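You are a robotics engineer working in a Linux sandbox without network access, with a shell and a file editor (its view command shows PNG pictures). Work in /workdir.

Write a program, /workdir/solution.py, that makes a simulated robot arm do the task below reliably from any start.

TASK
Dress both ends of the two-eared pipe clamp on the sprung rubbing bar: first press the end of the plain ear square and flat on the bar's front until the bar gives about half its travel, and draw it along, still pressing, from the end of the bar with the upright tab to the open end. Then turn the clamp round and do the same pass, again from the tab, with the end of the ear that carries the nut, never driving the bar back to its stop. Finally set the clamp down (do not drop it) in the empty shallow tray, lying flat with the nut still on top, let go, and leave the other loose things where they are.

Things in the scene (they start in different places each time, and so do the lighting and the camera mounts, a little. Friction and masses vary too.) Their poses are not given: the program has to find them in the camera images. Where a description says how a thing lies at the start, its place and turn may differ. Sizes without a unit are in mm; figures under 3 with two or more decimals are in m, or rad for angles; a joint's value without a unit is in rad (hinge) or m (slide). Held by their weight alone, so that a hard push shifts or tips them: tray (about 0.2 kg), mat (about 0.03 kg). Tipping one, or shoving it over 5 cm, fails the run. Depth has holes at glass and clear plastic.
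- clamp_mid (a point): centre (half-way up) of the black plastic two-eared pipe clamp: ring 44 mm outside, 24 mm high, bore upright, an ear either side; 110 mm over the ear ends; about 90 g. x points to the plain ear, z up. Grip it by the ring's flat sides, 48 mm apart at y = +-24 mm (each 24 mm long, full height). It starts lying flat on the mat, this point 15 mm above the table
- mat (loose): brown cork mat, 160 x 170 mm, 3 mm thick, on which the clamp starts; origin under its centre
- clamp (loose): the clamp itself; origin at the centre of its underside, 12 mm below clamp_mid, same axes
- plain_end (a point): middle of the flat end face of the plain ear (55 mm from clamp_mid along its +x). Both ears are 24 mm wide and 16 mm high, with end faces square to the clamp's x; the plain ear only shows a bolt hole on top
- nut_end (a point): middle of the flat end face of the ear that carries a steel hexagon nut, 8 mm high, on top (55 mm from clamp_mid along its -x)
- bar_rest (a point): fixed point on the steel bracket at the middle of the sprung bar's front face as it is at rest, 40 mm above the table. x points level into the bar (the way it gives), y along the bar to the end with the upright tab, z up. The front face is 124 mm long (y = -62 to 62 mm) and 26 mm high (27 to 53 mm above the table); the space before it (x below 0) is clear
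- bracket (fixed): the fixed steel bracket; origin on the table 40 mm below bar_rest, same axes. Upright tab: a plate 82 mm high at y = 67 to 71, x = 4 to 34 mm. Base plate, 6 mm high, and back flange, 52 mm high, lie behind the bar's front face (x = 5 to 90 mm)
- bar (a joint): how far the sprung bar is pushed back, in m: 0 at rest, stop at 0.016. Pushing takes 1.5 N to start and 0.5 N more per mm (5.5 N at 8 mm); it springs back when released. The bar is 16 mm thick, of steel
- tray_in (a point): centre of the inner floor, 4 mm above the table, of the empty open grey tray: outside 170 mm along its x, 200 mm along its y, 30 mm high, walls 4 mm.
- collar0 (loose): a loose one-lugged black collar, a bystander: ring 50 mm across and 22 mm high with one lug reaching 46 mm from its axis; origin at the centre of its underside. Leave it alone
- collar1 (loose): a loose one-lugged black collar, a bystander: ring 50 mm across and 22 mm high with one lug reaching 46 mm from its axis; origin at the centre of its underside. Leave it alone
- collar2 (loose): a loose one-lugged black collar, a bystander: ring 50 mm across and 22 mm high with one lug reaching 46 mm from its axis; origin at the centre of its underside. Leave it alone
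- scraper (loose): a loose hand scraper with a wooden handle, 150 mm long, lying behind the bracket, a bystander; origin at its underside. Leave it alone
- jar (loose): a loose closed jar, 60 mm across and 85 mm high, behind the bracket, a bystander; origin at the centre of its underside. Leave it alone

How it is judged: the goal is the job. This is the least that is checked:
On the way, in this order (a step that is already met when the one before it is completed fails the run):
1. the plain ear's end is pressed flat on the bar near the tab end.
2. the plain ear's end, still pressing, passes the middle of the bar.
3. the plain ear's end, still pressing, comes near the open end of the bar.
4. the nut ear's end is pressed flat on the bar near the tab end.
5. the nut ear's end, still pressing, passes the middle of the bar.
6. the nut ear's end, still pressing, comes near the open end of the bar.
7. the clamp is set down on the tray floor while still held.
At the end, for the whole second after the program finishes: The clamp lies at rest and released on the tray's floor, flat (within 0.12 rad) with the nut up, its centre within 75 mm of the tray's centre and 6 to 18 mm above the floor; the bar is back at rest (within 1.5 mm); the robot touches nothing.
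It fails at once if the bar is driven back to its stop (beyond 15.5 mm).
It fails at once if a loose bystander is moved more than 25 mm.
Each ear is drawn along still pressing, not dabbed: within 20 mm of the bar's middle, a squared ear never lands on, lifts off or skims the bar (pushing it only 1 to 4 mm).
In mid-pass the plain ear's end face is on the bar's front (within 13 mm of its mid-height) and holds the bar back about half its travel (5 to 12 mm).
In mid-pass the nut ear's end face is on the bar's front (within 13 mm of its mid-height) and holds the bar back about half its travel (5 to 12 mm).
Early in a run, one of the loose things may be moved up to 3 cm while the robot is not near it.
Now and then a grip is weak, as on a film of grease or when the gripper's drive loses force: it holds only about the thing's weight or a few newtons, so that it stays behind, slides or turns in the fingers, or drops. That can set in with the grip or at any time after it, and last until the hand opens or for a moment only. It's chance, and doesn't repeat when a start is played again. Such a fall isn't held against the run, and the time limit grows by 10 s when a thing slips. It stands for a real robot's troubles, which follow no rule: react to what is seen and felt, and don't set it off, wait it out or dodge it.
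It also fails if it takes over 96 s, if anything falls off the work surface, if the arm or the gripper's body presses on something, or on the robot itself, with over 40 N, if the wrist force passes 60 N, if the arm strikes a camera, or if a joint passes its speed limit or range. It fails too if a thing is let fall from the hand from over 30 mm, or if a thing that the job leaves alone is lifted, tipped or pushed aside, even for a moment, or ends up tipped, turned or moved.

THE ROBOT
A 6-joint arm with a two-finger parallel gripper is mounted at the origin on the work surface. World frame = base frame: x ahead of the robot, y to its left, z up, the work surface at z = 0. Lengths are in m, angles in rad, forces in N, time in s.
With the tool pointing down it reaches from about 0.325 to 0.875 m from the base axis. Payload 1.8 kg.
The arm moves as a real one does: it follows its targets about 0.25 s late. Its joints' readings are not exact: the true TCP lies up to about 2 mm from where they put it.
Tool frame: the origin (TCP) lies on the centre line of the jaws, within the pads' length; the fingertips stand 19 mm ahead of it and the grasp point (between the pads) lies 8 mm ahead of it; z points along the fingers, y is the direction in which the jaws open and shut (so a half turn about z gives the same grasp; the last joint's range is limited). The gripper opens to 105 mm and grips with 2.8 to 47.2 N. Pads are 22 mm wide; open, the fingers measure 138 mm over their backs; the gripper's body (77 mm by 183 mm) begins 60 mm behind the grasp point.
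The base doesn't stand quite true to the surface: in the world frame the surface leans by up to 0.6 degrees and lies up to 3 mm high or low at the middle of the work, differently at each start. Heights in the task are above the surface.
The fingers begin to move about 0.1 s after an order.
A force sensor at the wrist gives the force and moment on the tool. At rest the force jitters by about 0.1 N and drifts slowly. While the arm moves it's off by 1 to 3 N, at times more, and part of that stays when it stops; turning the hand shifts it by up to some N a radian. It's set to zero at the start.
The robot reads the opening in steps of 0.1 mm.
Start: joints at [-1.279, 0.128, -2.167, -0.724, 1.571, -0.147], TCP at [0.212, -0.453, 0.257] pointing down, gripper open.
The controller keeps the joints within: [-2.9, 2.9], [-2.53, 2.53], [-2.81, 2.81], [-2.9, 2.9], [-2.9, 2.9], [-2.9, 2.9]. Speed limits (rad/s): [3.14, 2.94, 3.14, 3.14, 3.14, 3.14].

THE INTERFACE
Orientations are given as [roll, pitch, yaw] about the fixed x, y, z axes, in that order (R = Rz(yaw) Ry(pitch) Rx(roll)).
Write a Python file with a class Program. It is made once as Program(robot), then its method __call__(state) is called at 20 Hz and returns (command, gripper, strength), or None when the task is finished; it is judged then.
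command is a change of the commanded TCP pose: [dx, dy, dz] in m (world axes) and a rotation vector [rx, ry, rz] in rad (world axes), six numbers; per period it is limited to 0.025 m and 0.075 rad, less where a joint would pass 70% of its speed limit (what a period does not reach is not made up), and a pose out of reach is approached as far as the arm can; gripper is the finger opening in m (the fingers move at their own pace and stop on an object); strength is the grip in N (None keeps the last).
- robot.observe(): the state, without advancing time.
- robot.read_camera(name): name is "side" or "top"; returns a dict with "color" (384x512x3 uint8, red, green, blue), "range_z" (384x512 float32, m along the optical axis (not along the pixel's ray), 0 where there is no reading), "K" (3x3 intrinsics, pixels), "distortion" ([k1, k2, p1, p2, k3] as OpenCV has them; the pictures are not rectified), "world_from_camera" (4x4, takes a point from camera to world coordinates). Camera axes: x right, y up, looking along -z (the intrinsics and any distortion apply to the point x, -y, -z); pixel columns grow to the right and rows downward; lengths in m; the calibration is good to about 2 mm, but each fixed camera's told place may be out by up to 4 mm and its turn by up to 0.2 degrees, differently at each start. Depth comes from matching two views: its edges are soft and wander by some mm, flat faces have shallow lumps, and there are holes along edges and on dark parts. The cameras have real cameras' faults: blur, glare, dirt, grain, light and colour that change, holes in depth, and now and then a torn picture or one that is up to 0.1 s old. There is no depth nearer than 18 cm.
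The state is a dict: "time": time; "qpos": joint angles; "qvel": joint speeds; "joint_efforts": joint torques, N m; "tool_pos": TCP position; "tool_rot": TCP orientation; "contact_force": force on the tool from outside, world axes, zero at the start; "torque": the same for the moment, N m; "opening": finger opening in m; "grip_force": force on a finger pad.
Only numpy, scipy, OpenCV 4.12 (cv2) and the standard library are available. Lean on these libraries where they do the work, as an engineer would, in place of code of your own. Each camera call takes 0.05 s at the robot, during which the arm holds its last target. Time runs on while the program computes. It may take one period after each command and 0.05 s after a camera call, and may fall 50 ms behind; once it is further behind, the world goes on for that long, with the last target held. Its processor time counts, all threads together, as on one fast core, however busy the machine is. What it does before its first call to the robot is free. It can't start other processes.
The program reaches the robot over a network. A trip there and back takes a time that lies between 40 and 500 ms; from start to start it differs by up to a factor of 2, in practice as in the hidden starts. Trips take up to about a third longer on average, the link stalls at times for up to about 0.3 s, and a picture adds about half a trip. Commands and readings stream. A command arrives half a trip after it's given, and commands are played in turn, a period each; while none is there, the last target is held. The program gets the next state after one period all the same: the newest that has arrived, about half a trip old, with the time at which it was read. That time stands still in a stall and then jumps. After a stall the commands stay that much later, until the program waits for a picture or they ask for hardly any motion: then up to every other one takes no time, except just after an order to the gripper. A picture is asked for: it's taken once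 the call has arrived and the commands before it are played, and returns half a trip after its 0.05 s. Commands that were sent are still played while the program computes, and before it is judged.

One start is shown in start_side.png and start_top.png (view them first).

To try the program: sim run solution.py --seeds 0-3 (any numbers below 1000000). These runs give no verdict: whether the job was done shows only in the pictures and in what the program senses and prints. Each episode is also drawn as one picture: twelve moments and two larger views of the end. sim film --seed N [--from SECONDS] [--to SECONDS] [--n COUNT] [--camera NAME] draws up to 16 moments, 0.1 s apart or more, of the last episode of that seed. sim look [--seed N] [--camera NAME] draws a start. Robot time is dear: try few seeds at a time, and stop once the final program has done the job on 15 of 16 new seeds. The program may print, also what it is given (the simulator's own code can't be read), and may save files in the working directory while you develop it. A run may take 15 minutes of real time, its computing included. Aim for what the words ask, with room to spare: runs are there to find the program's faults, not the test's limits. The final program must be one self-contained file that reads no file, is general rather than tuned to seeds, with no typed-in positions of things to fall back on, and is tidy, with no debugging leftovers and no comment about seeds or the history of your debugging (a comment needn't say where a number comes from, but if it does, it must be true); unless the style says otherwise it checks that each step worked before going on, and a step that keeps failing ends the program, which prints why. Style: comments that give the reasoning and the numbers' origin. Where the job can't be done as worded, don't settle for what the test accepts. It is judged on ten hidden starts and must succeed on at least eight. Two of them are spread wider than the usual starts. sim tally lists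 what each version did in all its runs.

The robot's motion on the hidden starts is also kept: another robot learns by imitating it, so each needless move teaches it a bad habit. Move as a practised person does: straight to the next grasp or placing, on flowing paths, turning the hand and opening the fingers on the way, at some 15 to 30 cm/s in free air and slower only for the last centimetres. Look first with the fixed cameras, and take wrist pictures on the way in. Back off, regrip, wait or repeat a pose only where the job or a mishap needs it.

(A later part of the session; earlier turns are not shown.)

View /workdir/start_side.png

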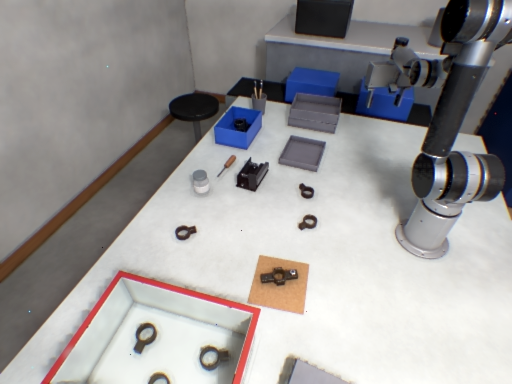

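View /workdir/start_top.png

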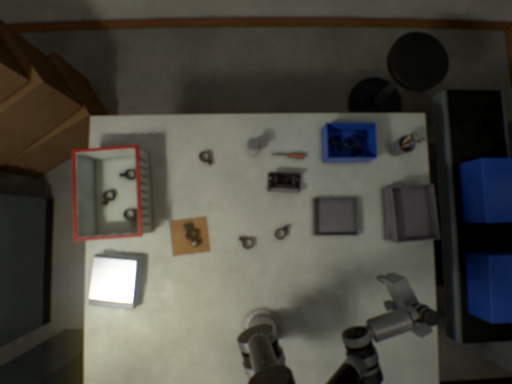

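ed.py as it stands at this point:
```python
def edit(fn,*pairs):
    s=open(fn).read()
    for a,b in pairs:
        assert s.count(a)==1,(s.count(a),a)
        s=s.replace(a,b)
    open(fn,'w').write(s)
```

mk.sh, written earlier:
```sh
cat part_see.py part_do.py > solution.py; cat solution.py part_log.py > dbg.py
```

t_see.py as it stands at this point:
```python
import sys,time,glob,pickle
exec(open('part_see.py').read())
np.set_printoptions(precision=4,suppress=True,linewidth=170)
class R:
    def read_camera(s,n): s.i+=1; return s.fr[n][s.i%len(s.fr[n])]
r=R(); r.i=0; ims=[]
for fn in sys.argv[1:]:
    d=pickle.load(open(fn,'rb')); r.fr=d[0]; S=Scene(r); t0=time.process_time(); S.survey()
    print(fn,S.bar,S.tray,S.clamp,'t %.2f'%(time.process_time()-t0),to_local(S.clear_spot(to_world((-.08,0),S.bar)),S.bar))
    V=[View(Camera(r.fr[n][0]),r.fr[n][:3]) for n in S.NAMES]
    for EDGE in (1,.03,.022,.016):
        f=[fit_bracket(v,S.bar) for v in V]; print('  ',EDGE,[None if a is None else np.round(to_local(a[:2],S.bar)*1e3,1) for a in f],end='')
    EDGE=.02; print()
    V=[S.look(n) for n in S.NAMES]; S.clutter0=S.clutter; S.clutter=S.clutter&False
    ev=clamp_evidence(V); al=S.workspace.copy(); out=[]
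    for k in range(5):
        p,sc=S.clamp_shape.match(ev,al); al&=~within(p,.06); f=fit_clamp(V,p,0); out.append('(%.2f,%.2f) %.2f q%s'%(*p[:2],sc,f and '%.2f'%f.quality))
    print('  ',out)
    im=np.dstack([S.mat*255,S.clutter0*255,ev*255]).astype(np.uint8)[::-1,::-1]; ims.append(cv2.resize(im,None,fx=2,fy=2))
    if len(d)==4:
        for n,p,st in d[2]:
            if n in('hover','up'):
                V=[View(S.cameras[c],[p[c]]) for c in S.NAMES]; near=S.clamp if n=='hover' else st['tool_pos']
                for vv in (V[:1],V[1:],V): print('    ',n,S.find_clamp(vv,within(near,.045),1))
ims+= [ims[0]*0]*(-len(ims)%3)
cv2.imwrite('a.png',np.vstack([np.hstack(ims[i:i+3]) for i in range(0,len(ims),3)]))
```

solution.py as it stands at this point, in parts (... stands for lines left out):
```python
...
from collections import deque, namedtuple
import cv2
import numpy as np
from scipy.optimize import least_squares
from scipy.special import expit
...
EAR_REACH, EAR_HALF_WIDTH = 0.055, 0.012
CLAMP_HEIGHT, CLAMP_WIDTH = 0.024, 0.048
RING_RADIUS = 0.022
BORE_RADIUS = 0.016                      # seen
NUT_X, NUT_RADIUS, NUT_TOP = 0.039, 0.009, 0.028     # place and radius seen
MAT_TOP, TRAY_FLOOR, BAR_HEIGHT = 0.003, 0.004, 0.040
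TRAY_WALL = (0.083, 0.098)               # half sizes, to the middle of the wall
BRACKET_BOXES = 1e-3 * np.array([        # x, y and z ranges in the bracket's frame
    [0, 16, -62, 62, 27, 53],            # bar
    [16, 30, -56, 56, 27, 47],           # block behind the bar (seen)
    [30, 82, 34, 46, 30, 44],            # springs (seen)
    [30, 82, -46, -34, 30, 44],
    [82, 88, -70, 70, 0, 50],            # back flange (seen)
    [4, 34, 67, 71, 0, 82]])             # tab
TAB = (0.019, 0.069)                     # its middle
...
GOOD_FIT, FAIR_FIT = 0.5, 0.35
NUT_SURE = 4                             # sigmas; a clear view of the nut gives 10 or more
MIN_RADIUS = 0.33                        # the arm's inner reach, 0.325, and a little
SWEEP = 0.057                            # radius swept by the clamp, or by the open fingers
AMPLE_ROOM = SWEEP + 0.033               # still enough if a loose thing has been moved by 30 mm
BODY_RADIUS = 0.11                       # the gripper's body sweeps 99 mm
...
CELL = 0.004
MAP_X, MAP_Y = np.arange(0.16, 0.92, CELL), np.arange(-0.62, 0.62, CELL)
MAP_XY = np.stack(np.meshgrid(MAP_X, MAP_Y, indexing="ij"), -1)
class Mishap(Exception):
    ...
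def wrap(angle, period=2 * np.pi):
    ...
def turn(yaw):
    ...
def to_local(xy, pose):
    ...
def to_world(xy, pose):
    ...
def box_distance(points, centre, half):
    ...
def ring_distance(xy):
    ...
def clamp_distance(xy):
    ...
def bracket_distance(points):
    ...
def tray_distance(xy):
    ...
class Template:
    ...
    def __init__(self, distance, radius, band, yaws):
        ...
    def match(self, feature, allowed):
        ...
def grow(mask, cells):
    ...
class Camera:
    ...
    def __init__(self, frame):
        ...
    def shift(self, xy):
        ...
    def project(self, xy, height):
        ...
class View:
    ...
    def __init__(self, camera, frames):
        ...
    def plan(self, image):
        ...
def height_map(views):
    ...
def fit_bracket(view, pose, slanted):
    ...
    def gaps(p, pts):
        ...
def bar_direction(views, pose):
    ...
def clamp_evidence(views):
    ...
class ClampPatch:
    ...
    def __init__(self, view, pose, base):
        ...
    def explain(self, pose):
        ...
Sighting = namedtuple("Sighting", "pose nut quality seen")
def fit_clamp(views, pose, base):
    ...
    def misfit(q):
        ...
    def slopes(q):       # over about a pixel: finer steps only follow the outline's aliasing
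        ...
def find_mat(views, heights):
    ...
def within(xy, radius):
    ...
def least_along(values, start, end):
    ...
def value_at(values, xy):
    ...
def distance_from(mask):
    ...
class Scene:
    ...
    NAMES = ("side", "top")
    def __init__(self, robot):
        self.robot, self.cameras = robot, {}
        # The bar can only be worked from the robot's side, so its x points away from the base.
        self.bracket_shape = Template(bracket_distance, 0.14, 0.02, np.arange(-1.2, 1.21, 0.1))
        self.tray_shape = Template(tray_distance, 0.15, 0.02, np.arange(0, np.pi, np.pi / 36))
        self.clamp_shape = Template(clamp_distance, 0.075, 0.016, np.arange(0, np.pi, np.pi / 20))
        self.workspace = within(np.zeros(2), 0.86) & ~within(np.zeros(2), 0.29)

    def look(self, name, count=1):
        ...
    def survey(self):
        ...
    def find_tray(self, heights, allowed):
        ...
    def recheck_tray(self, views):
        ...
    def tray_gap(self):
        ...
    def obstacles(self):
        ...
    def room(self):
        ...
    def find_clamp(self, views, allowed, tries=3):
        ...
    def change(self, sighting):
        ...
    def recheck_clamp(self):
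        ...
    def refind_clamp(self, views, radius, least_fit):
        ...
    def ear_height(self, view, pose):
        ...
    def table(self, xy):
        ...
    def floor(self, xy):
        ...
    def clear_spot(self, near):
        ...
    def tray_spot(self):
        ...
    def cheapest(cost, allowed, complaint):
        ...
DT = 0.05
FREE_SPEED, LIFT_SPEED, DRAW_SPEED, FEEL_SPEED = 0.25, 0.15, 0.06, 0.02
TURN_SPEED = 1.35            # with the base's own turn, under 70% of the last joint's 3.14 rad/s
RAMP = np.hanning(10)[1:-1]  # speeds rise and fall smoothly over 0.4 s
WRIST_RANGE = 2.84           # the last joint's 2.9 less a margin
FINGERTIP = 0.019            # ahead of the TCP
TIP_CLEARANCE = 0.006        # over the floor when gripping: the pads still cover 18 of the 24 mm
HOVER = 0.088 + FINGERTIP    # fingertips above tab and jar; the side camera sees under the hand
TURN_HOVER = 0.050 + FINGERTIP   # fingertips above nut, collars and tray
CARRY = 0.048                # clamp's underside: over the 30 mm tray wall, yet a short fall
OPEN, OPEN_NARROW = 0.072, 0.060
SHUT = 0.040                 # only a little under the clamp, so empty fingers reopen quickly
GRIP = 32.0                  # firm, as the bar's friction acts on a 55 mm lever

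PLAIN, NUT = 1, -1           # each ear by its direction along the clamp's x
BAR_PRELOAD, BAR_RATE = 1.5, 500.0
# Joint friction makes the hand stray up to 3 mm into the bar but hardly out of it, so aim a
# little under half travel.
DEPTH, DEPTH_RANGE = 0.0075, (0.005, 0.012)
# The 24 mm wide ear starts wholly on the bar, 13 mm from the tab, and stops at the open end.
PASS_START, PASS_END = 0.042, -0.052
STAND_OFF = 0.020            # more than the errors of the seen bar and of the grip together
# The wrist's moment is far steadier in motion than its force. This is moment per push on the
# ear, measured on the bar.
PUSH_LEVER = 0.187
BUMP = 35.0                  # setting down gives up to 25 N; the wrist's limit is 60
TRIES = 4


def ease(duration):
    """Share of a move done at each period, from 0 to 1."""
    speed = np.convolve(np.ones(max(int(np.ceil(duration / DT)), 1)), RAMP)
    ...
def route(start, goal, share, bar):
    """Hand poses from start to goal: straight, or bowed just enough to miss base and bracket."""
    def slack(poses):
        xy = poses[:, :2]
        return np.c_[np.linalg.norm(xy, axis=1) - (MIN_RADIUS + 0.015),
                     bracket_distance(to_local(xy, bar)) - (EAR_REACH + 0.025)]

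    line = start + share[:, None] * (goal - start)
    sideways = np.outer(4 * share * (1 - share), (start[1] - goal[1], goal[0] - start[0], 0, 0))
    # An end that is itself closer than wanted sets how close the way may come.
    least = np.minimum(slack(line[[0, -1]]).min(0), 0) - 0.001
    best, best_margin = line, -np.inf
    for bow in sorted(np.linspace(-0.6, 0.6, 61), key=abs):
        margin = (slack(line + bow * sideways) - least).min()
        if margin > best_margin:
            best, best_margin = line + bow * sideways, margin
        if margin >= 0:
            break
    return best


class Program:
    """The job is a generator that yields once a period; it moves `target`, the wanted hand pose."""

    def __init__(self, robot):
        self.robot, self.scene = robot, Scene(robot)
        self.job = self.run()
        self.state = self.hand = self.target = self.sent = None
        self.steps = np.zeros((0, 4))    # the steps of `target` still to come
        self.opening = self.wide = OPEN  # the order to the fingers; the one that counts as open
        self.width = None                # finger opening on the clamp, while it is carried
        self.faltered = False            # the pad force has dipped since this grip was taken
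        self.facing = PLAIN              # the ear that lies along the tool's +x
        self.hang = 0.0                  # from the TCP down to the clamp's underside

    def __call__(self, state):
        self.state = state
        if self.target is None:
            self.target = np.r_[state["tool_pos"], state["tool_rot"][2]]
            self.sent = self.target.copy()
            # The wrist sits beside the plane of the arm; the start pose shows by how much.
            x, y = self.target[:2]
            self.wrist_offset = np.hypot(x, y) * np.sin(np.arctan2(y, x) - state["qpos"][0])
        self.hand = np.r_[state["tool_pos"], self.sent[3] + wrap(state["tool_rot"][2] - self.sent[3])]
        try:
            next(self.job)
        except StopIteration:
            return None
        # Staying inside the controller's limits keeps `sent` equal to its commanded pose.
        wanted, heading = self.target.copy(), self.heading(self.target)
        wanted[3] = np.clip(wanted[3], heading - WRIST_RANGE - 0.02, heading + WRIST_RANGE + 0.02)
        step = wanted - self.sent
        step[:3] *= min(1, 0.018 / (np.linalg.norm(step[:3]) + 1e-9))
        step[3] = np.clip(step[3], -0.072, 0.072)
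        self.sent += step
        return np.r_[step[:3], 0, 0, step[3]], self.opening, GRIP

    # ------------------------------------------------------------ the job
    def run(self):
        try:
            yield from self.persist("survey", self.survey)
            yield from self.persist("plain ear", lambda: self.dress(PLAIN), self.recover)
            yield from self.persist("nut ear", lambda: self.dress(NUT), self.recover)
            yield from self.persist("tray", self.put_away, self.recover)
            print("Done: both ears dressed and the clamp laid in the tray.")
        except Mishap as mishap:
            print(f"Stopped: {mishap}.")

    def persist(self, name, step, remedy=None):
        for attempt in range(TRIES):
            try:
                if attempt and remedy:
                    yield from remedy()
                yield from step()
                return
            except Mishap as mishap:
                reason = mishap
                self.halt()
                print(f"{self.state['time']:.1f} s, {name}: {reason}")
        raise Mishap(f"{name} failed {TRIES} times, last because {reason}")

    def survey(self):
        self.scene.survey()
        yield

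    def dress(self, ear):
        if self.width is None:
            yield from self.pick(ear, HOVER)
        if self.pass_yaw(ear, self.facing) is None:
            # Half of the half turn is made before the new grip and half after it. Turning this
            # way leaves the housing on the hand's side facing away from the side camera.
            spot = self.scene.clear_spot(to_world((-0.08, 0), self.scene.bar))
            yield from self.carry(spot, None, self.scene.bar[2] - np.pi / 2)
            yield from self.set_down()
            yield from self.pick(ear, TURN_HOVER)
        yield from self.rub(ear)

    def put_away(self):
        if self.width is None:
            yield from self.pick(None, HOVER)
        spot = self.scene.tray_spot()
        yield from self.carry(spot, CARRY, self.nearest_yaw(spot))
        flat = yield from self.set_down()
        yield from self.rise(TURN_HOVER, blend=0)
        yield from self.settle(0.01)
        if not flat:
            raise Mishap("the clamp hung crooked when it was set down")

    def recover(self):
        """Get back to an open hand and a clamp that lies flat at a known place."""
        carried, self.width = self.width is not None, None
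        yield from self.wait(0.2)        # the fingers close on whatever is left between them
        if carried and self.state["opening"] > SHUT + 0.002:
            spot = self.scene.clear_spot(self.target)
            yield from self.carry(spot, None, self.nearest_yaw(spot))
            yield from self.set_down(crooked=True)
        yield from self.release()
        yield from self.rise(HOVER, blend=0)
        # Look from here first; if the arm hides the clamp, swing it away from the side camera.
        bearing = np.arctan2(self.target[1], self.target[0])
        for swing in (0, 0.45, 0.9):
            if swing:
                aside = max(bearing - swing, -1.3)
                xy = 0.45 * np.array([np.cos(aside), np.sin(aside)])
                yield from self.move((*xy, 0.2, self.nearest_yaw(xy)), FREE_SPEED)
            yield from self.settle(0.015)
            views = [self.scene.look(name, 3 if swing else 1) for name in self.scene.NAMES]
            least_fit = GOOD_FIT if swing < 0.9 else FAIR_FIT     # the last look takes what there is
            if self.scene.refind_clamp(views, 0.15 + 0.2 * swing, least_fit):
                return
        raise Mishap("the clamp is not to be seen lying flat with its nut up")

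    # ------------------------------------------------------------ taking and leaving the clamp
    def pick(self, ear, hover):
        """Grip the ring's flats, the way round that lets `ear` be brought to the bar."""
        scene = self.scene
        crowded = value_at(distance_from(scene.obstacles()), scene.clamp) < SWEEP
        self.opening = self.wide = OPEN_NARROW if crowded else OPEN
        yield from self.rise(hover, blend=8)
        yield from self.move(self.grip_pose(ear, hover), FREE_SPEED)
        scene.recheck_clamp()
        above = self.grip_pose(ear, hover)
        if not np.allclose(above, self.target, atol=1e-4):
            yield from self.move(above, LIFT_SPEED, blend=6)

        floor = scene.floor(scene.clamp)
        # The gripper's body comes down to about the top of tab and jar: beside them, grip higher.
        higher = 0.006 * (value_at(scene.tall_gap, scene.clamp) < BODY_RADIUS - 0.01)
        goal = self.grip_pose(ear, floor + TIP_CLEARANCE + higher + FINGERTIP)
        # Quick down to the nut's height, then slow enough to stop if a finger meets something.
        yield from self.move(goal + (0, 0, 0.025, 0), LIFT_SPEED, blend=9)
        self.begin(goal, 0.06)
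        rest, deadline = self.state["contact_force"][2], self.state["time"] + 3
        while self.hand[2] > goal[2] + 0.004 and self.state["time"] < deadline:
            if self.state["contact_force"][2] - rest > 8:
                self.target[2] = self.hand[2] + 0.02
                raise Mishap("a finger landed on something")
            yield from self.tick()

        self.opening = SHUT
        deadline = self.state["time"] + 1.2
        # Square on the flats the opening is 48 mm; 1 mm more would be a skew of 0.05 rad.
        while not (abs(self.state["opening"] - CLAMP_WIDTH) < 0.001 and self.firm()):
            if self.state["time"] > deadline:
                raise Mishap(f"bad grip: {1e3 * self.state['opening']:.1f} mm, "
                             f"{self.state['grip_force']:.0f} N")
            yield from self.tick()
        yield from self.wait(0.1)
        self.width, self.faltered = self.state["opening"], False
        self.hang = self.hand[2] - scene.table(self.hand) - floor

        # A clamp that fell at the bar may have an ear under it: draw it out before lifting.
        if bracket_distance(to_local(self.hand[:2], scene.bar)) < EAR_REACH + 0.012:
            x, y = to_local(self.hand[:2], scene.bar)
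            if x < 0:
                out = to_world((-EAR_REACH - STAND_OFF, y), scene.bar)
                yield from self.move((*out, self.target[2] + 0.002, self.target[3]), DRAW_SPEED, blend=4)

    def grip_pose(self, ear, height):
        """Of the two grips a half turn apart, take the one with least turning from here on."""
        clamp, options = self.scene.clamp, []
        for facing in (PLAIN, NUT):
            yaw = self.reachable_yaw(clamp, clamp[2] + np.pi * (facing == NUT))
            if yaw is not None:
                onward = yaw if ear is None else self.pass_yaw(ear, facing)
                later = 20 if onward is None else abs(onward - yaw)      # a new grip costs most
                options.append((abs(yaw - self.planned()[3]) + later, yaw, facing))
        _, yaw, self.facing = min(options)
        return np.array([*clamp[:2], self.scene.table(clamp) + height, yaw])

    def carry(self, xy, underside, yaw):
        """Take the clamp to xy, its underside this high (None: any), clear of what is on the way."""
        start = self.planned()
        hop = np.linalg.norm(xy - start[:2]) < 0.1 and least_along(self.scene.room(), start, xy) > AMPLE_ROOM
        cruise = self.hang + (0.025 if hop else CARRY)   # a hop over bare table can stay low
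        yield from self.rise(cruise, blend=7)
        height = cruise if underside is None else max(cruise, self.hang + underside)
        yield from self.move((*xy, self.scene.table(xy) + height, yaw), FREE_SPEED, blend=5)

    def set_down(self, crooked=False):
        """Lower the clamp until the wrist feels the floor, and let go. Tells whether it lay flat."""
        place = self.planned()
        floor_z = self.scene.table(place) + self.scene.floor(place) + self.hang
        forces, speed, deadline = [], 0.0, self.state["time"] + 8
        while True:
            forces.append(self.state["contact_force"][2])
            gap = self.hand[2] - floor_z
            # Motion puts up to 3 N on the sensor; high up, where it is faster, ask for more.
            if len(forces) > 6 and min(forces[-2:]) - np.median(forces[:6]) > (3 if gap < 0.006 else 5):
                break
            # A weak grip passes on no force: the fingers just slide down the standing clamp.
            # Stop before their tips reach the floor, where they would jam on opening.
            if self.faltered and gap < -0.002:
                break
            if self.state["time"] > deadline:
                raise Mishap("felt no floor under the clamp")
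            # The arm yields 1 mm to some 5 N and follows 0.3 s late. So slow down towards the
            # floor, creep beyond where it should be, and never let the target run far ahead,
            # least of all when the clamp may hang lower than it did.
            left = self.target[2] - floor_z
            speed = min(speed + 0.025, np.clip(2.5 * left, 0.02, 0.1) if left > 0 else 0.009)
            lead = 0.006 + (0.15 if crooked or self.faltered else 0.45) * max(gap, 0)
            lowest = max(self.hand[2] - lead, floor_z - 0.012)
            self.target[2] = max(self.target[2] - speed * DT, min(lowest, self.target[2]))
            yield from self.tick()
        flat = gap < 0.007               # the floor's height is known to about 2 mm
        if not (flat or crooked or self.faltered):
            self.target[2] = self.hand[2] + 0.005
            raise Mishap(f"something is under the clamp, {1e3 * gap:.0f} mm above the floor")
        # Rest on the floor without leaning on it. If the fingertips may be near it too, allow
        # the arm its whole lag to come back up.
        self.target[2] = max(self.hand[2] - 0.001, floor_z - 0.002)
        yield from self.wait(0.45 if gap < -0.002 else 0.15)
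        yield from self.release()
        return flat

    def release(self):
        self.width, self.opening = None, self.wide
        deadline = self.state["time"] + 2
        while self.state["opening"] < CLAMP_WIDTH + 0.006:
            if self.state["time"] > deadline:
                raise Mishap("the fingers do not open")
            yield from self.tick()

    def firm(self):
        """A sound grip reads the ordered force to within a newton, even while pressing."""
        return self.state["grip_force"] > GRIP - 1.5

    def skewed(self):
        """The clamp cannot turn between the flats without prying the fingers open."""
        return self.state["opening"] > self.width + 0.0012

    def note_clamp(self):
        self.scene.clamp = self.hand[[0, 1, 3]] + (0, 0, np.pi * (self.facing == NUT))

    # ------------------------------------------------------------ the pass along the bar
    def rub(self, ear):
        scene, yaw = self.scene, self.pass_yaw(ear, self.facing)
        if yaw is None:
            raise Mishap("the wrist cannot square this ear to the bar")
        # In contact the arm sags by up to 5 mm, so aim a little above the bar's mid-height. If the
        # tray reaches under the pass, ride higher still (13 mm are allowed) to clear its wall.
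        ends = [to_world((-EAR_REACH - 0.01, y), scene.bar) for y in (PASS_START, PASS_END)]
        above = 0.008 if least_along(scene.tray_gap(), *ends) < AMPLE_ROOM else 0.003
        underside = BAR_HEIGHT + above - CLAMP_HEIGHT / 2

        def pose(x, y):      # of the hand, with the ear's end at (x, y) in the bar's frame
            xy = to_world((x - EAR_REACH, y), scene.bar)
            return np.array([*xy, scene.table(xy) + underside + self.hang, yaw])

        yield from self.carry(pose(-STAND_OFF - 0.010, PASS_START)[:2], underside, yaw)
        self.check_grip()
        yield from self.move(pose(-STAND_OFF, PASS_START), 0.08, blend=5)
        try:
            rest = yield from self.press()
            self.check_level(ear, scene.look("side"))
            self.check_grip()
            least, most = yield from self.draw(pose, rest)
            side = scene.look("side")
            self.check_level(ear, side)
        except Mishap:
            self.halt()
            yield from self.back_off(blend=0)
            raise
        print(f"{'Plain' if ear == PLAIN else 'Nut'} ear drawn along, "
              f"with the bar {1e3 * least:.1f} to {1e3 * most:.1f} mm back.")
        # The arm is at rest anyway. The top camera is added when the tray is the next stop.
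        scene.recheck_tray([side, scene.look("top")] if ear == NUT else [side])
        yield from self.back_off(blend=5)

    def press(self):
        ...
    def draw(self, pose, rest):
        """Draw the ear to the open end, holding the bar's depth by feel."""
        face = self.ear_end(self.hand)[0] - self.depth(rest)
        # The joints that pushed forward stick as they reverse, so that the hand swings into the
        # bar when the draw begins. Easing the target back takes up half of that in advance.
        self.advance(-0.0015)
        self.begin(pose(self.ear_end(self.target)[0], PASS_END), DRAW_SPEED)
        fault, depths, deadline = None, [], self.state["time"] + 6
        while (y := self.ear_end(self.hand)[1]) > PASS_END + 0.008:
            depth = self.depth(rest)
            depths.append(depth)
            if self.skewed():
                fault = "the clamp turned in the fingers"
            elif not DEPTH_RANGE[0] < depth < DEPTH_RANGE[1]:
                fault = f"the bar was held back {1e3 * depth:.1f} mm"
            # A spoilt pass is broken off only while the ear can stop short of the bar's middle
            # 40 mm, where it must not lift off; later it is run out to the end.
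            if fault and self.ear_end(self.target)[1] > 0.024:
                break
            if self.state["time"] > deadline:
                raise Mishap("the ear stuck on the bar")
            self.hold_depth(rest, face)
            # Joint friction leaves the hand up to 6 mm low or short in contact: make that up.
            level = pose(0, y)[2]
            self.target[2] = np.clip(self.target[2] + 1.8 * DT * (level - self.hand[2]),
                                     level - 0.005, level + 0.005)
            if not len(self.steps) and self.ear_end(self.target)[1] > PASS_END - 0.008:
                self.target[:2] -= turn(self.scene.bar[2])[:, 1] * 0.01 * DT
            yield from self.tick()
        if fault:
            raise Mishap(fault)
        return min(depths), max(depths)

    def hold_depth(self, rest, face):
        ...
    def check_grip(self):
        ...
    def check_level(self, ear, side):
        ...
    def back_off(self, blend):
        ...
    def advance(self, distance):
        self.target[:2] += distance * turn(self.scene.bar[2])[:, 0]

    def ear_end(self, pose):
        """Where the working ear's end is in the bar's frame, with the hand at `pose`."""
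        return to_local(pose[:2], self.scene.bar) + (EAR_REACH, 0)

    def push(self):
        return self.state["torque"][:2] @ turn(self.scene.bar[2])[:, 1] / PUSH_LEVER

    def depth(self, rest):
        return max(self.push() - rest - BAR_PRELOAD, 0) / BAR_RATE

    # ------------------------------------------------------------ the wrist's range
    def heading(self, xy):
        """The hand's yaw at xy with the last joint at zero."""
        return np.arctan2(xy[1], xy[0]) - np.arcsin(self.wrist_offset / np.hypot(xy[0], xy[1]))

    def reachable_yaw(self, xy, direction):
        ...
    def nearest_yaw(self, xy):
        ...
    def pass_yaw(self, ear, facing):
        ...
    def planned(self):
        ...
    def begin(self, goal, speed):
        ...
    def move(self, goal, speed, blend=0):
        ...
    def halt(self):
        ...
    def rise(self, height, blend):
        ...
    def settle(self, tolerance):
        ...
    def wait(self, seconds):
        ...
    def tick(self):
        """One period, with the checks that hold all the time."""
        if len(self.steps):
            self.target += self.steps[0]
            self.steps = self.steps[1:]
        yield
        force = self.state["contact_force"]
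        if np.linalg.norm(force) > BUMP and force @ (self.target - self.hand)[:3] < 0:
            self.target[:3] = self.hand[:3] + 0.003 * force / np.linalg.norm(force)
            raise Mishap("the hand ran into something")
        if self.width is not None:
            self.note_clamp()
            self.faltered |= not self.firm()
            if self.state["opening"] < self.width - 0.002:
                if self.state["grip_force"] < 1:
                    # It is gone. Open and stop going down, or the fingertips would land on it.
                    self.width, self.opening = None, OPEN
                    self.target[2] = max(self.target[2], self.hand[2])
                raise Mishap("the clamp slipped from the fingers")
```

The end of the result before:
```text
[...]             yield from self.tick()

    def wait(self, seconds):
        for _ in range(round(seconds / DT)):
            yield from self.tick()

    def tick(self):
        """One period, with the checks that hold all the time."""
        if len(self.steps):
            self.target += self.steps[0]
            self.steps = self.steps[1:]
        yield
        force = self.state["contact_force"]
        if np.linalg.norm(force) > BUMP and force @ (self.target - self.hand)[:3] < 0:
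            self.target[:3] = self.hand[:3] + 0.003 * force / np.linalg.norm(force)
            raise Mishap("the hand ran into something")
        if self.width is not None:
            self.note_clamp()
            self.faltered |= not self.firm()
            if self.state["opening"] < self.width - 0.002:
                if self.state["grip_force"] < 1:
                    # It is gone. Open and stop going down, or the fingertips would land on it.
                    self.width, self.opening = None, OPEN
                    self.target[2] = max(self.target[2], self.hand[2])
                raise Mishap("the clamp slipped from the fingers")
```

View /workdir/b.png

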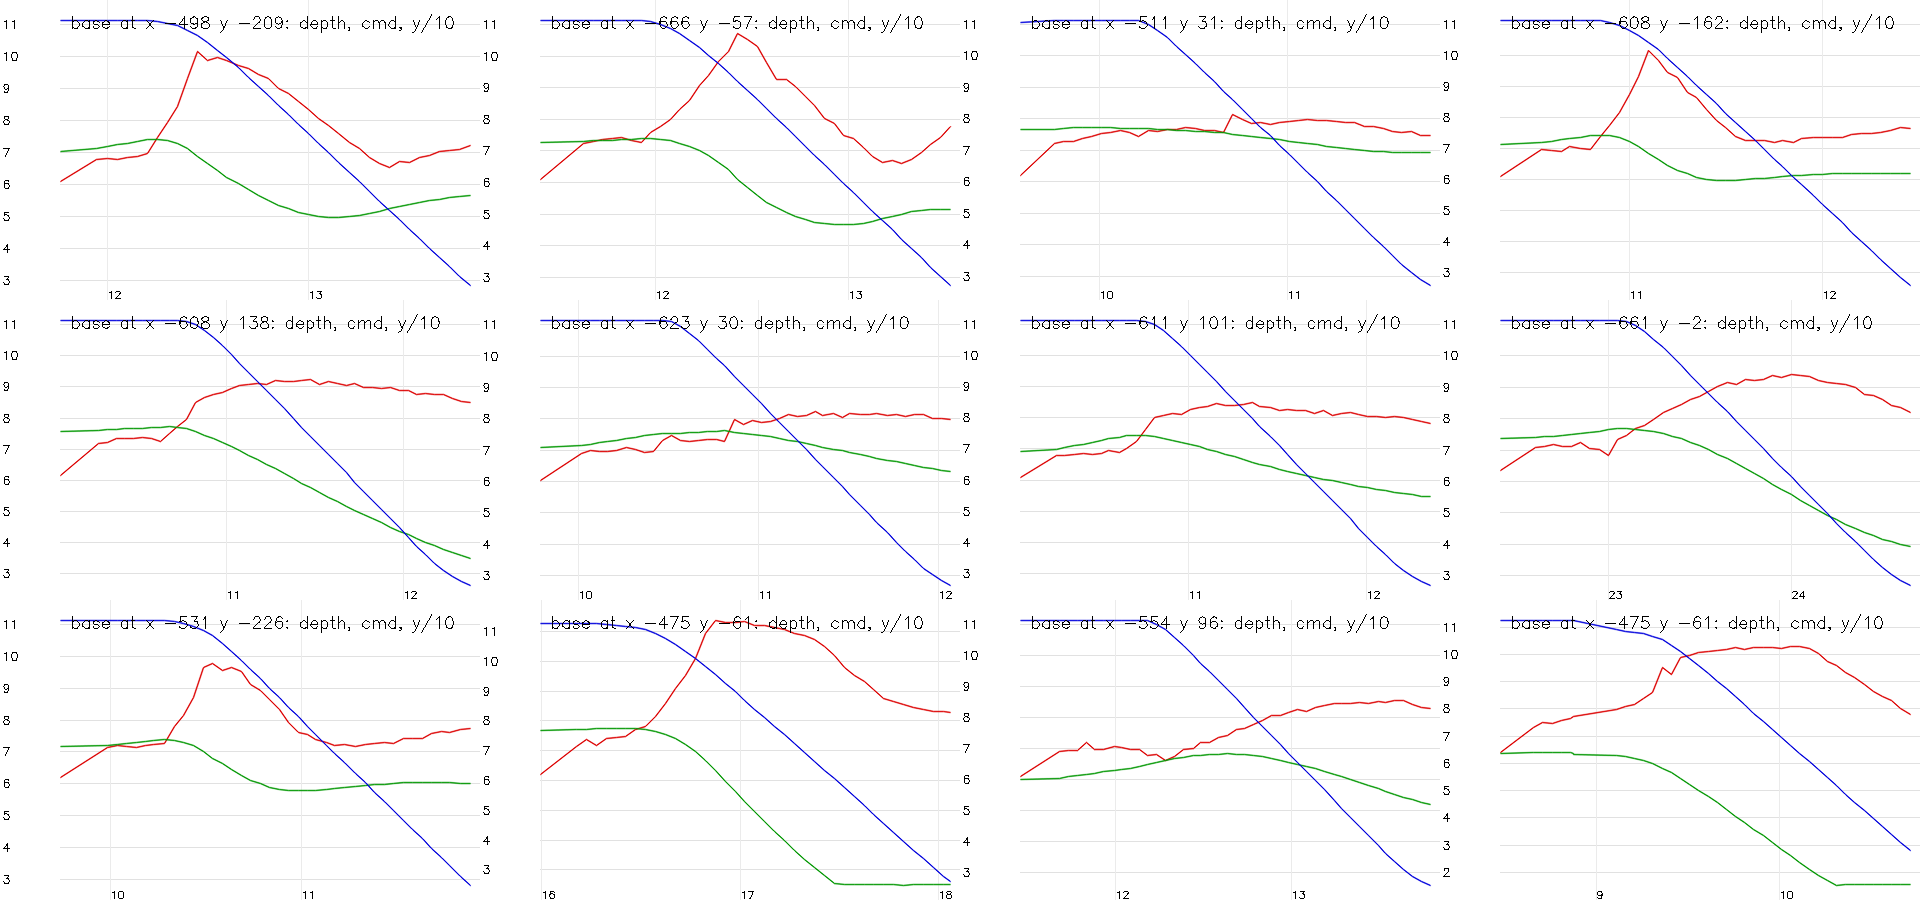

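```bash
cd /workdir; python3 - <<'E'
from ed import edit
edit('part_do.py',
("above = 0.008 if","above = 0.007 if"),
("setting down gives up to 25 N;","setting down gives some 25 N at most;"),
("where they would jam on opening","where they could jam on opening"),
("stray up to 3 mm into","stray some 3 mm into"),
("takes up half of that","takes up part of that"),
("        self.state = self.hand = self.target = self.sent = None\n","        self.state = self.hand = self.target = self.sent = self.wrist_offset = None\n"),
('''        hop = np.linalg.norm(xy - start[:2]) < 0.1 and least_along(self.scene.room(), start, xy) > AMPLE_ROOM
''','''        hop = (np.linalg.norm(xy - start[:2]) < 0.1
               and least_along(self.scene.room(), start, xy) > AMPLE_ROOM)
'''),
('''            self.note_clamp()
''','''            self.scene.clamp = self.hand[[0, 1, 3]] + (0, 0, np.pi * (self.facing == NUT))
'''),
('''    def note_clamp(self):
        self.scene.clamp = self.hand[[0, 1, 3]] + (0, 0, np.pi * (self.facing == NUT))

''',''),
('''    def persist(self, name, step, remedy=None):
''','''    def persist(self, name, step, remedy=None):
        """Do a step; after a mishap put things right and try again, a few times."""
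'''),
('''    def rub(self, ear):
''','''    def rub(self, ear):
        """One pass with `ear`: come up to the bar near the tab, press, draw along, back off."""
'''),
('''    def push(self):
''','''    def push(self):
        """The bar's push on the ear, plus the sensor's offset."""
'''),
('''    def depth(self, rest):
''','''    def depth(self, rest):
        """How far the bar is back, from its spring's law."""
'''),
("        # Staying inside the controller's limits keeps","        # Staying inside the controller's limits (0.025 m and 0.075 rad a period, and the last\n        # joint's range) keeps"),
)
edit('part_see.py',
("        self.robot, self.cameras = robot, {}\n",'''        self.robot, self.cameras = robot, {}
        self.plane = None                                # the table's z = plane . (x, y, 1)
        self.bar = self.tray = self.clamp = None         # flat poses
        self.mat = self.clutter = None                   # map masks
        self.bracket_gap = self.tall_gap = None          # maps of distance
'''))
E
sh mk.sh; cat > v4.py <<'E'
exec(open('v.py').read().split('for fn in')[0])
for fn in sorted(glob.glob('data/[rs]*')):
  r.fr=pickle.load(open(fn,'rb'))[0]; S=Scene(r); V=[S.look(n,3) for n in S.NAMES]; H=height_map(V); out=[]
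  for T,f in ((S.bracket_shape,np.clip(H/.04,0,1)*~grow(H>.075,3)),(S.tray_shape,np.clip(H/.018,0,1)*~grow(H>.045,3))):
    p,a=T.match(f,S.workspace); out+=[a,T.match(f,S.workspace&~within(p,.1))[1]]
    if T is S.bracket_shape: b=p
  f=[fit_bracket(v,b,n=='side') for n,v in zip(S.NAMES,V)]; m=np.mean(f,0); y=[bar_direction([v],m) for v in V]
  print(fn,np.round(out,2),np.round(to_local(f[0][:2],np.r_[f[1][:2],m[2]])*1e3),'yaw side-top %.3f depth-col %.3f'%(y[0]-y[1],m[2]-bar_direction(V,m)))
E
python3 v4.py; python3 -m pyflakes solution.py 2>&1 | head -3; awk 'length>108' solution.py; wc -l solution.py
```

```text
data/r_44430_731.pkl [0.6 0.4 0.6 0.2] [2. 0.] yaw side-top -0.006 depth-col -0.004
data/r_45391_590.pkl [0.6 0.4 0.6 0.2] [-9.  1.] yaw side-top -0.003 depth-col -0.019
data/r_45488_752.pkl [0.6 0.4 0.5 0.3] [3. 6.] yaw side-top 0.009 depth-col -0.008
data/r_45571_579.pkl [0.7 0.4 0.5 0.2] [-5. -3.] yaw side-top 0.003 depth-col -0.042
data/r_45781_630.pkl [0.7 0.4 0.5 0.2] [3. 1.] yaw side-top 0.020 depth-col -0.043
data/r_46014_558.pkl [0.7 0.4 0.6 0.2] [ 0. -2.] yaw side-top 0.005 depth-col -0.010
data/r_46155_600.pkl [0.6 0.4 0.5 0.2] [-4.  0.] yaw side-top 0.003 depth-col -0.012
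data/r_46174_600.pkl [0.7 0.4 0.5 0.2] [-1. -3.] yaw side-top -0.023 depth-col -0.022
data/r_46265_1096.pkl [0.7 0.4 0.5 0.2] [-0. -7.] yaw side-top -0.003 depth-col -0.005
data/r_46429_599.pkl [0.6 0.4 0.5 0.2] [-1.  3.] yaw side-top 0.011 depth-col -0.020
data/r_46580_744.pkl [0.7 0.4 0.6 0.2] [ 3. -1.] yaw side-top 0.026 depth-col -0.036
data/r_46700_595.pkl [0.7 0.4 0.4 0.2] [ 4. -5.] yaw side-top -0.004 depth-col 0.017
data/r_46784_718.pkl [0.7 0.4 0.6 0.2] [-7. -0.] yaw side-top 0.012 depth-col -0.021
data/r_46884_482.pkl [0.7 0.4 0.5 0.2] [-4.  4.] yaw side-top 0.010 depth-col -0.011
data/r_46905_482.pkl [0.7 0.4 0.6 0.2] [-0.  1.] yaw side-top 0.015 depth-col -0.035
data/r_47030_586.pkl [0.6 0.4 0.6 0.2] [-3.  1.] yaw side-top 0.006 depth-col -0.008
data/r_47666_666.pkl [0.7 0.4 0.5 0.2] [0. 2.] yaw side-top 0.013 depth-col -0.023
data/r_47727_618.pkl [0.7 0.4 0.5 0.2] [ 3. -3.] yaw side-top 0.001 depth-col -0.017
data/r_47744_475.pkl [0.7 0.4 0.5 0.2] [1. 1.] yaw side-top 0.025 depth-col -0.025
data/r_47744_567.pkl [0.7 0.4 0.5 0.2] [1. 1.] yaw side-top 0.025 depth-col -0.025
data/r_47765_589.pkl [0.6 0.4 0.5 0.2] [ 3. -2.] yaw side-top -0.003 depth-col -0.016
data/r_48613_644.pkl [0.7 0.4 0.5 0.2] [-3.  0.] yaw side-top 0.013 depth-col -0.013
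data/r_48613_696.pkl [0.7 0.4 0.5 0.2] [-3.  0.] yaw side-top 0.013 depth-col -0.013
data/r_48776_617.pkl [0.7 0.4 0.5 0.2] [-4. -3.] yaw side-top 0.001 depth-col 0.047
data/r_48807_633.pkl [0.6 0.4 0.5 0.2] [ 5. -5.] yaw side-top -0.006 depth-col -0.008
data/r_49194_830.pkl [0.7 0.4 0.5 0.2] [ 7. -2.] yaw side-top -0.007 depth-col -0.022
data/r_49296_599.pkl [0.6 0.4 0.5 0.2] [-6. -1.] yaw side-top 0.004 depth-col -0.016
data/r_49416_613.pkl [0.6 0.4 0.5 0.1] [-7. -3.] yaw side-top 0.019 depth-col -0.014
data/r_49654_1060.pkl [0.7 0.4 0.6 0.2] [-1.  6.] yaw side-top -0.013 depth-col 0.018
data/r_49816_773.pkl [0.7 0.4 0.5 0.2] [-1.  1.] yaw side-top -0.007 depth-col -0.023
data/s0.pkl [0.7 0.4 0.6 0.2] [-6. -2.] yaw side-top 0.012 depth-col -0.023
data/s1.pkl [0.7 0.4 0.5 0.2] [-1. -5.] yaw side-top -0.003 depth-col 0.003
data/s2.pkl [0.7 0.4 0.6 0.2] [0. 1.] yaw side-top 0.006 depth-col -0.012
data/s3.pkl [0.7 0.4 0.6 0.2] [ 0. -1.] yaw side-top 0.002 depth-col 0.015
data/s4.pkl [0.7 0.4 0.6 0.2] [ 1. -3.] yaw side-top 0.002 depth-col -0.002
data/s5.pkl [0.7 0.4 0.5 0.2] [-0.  1.] yaw side-top -0.024 depth-col 0.001
1081 solution.py
```

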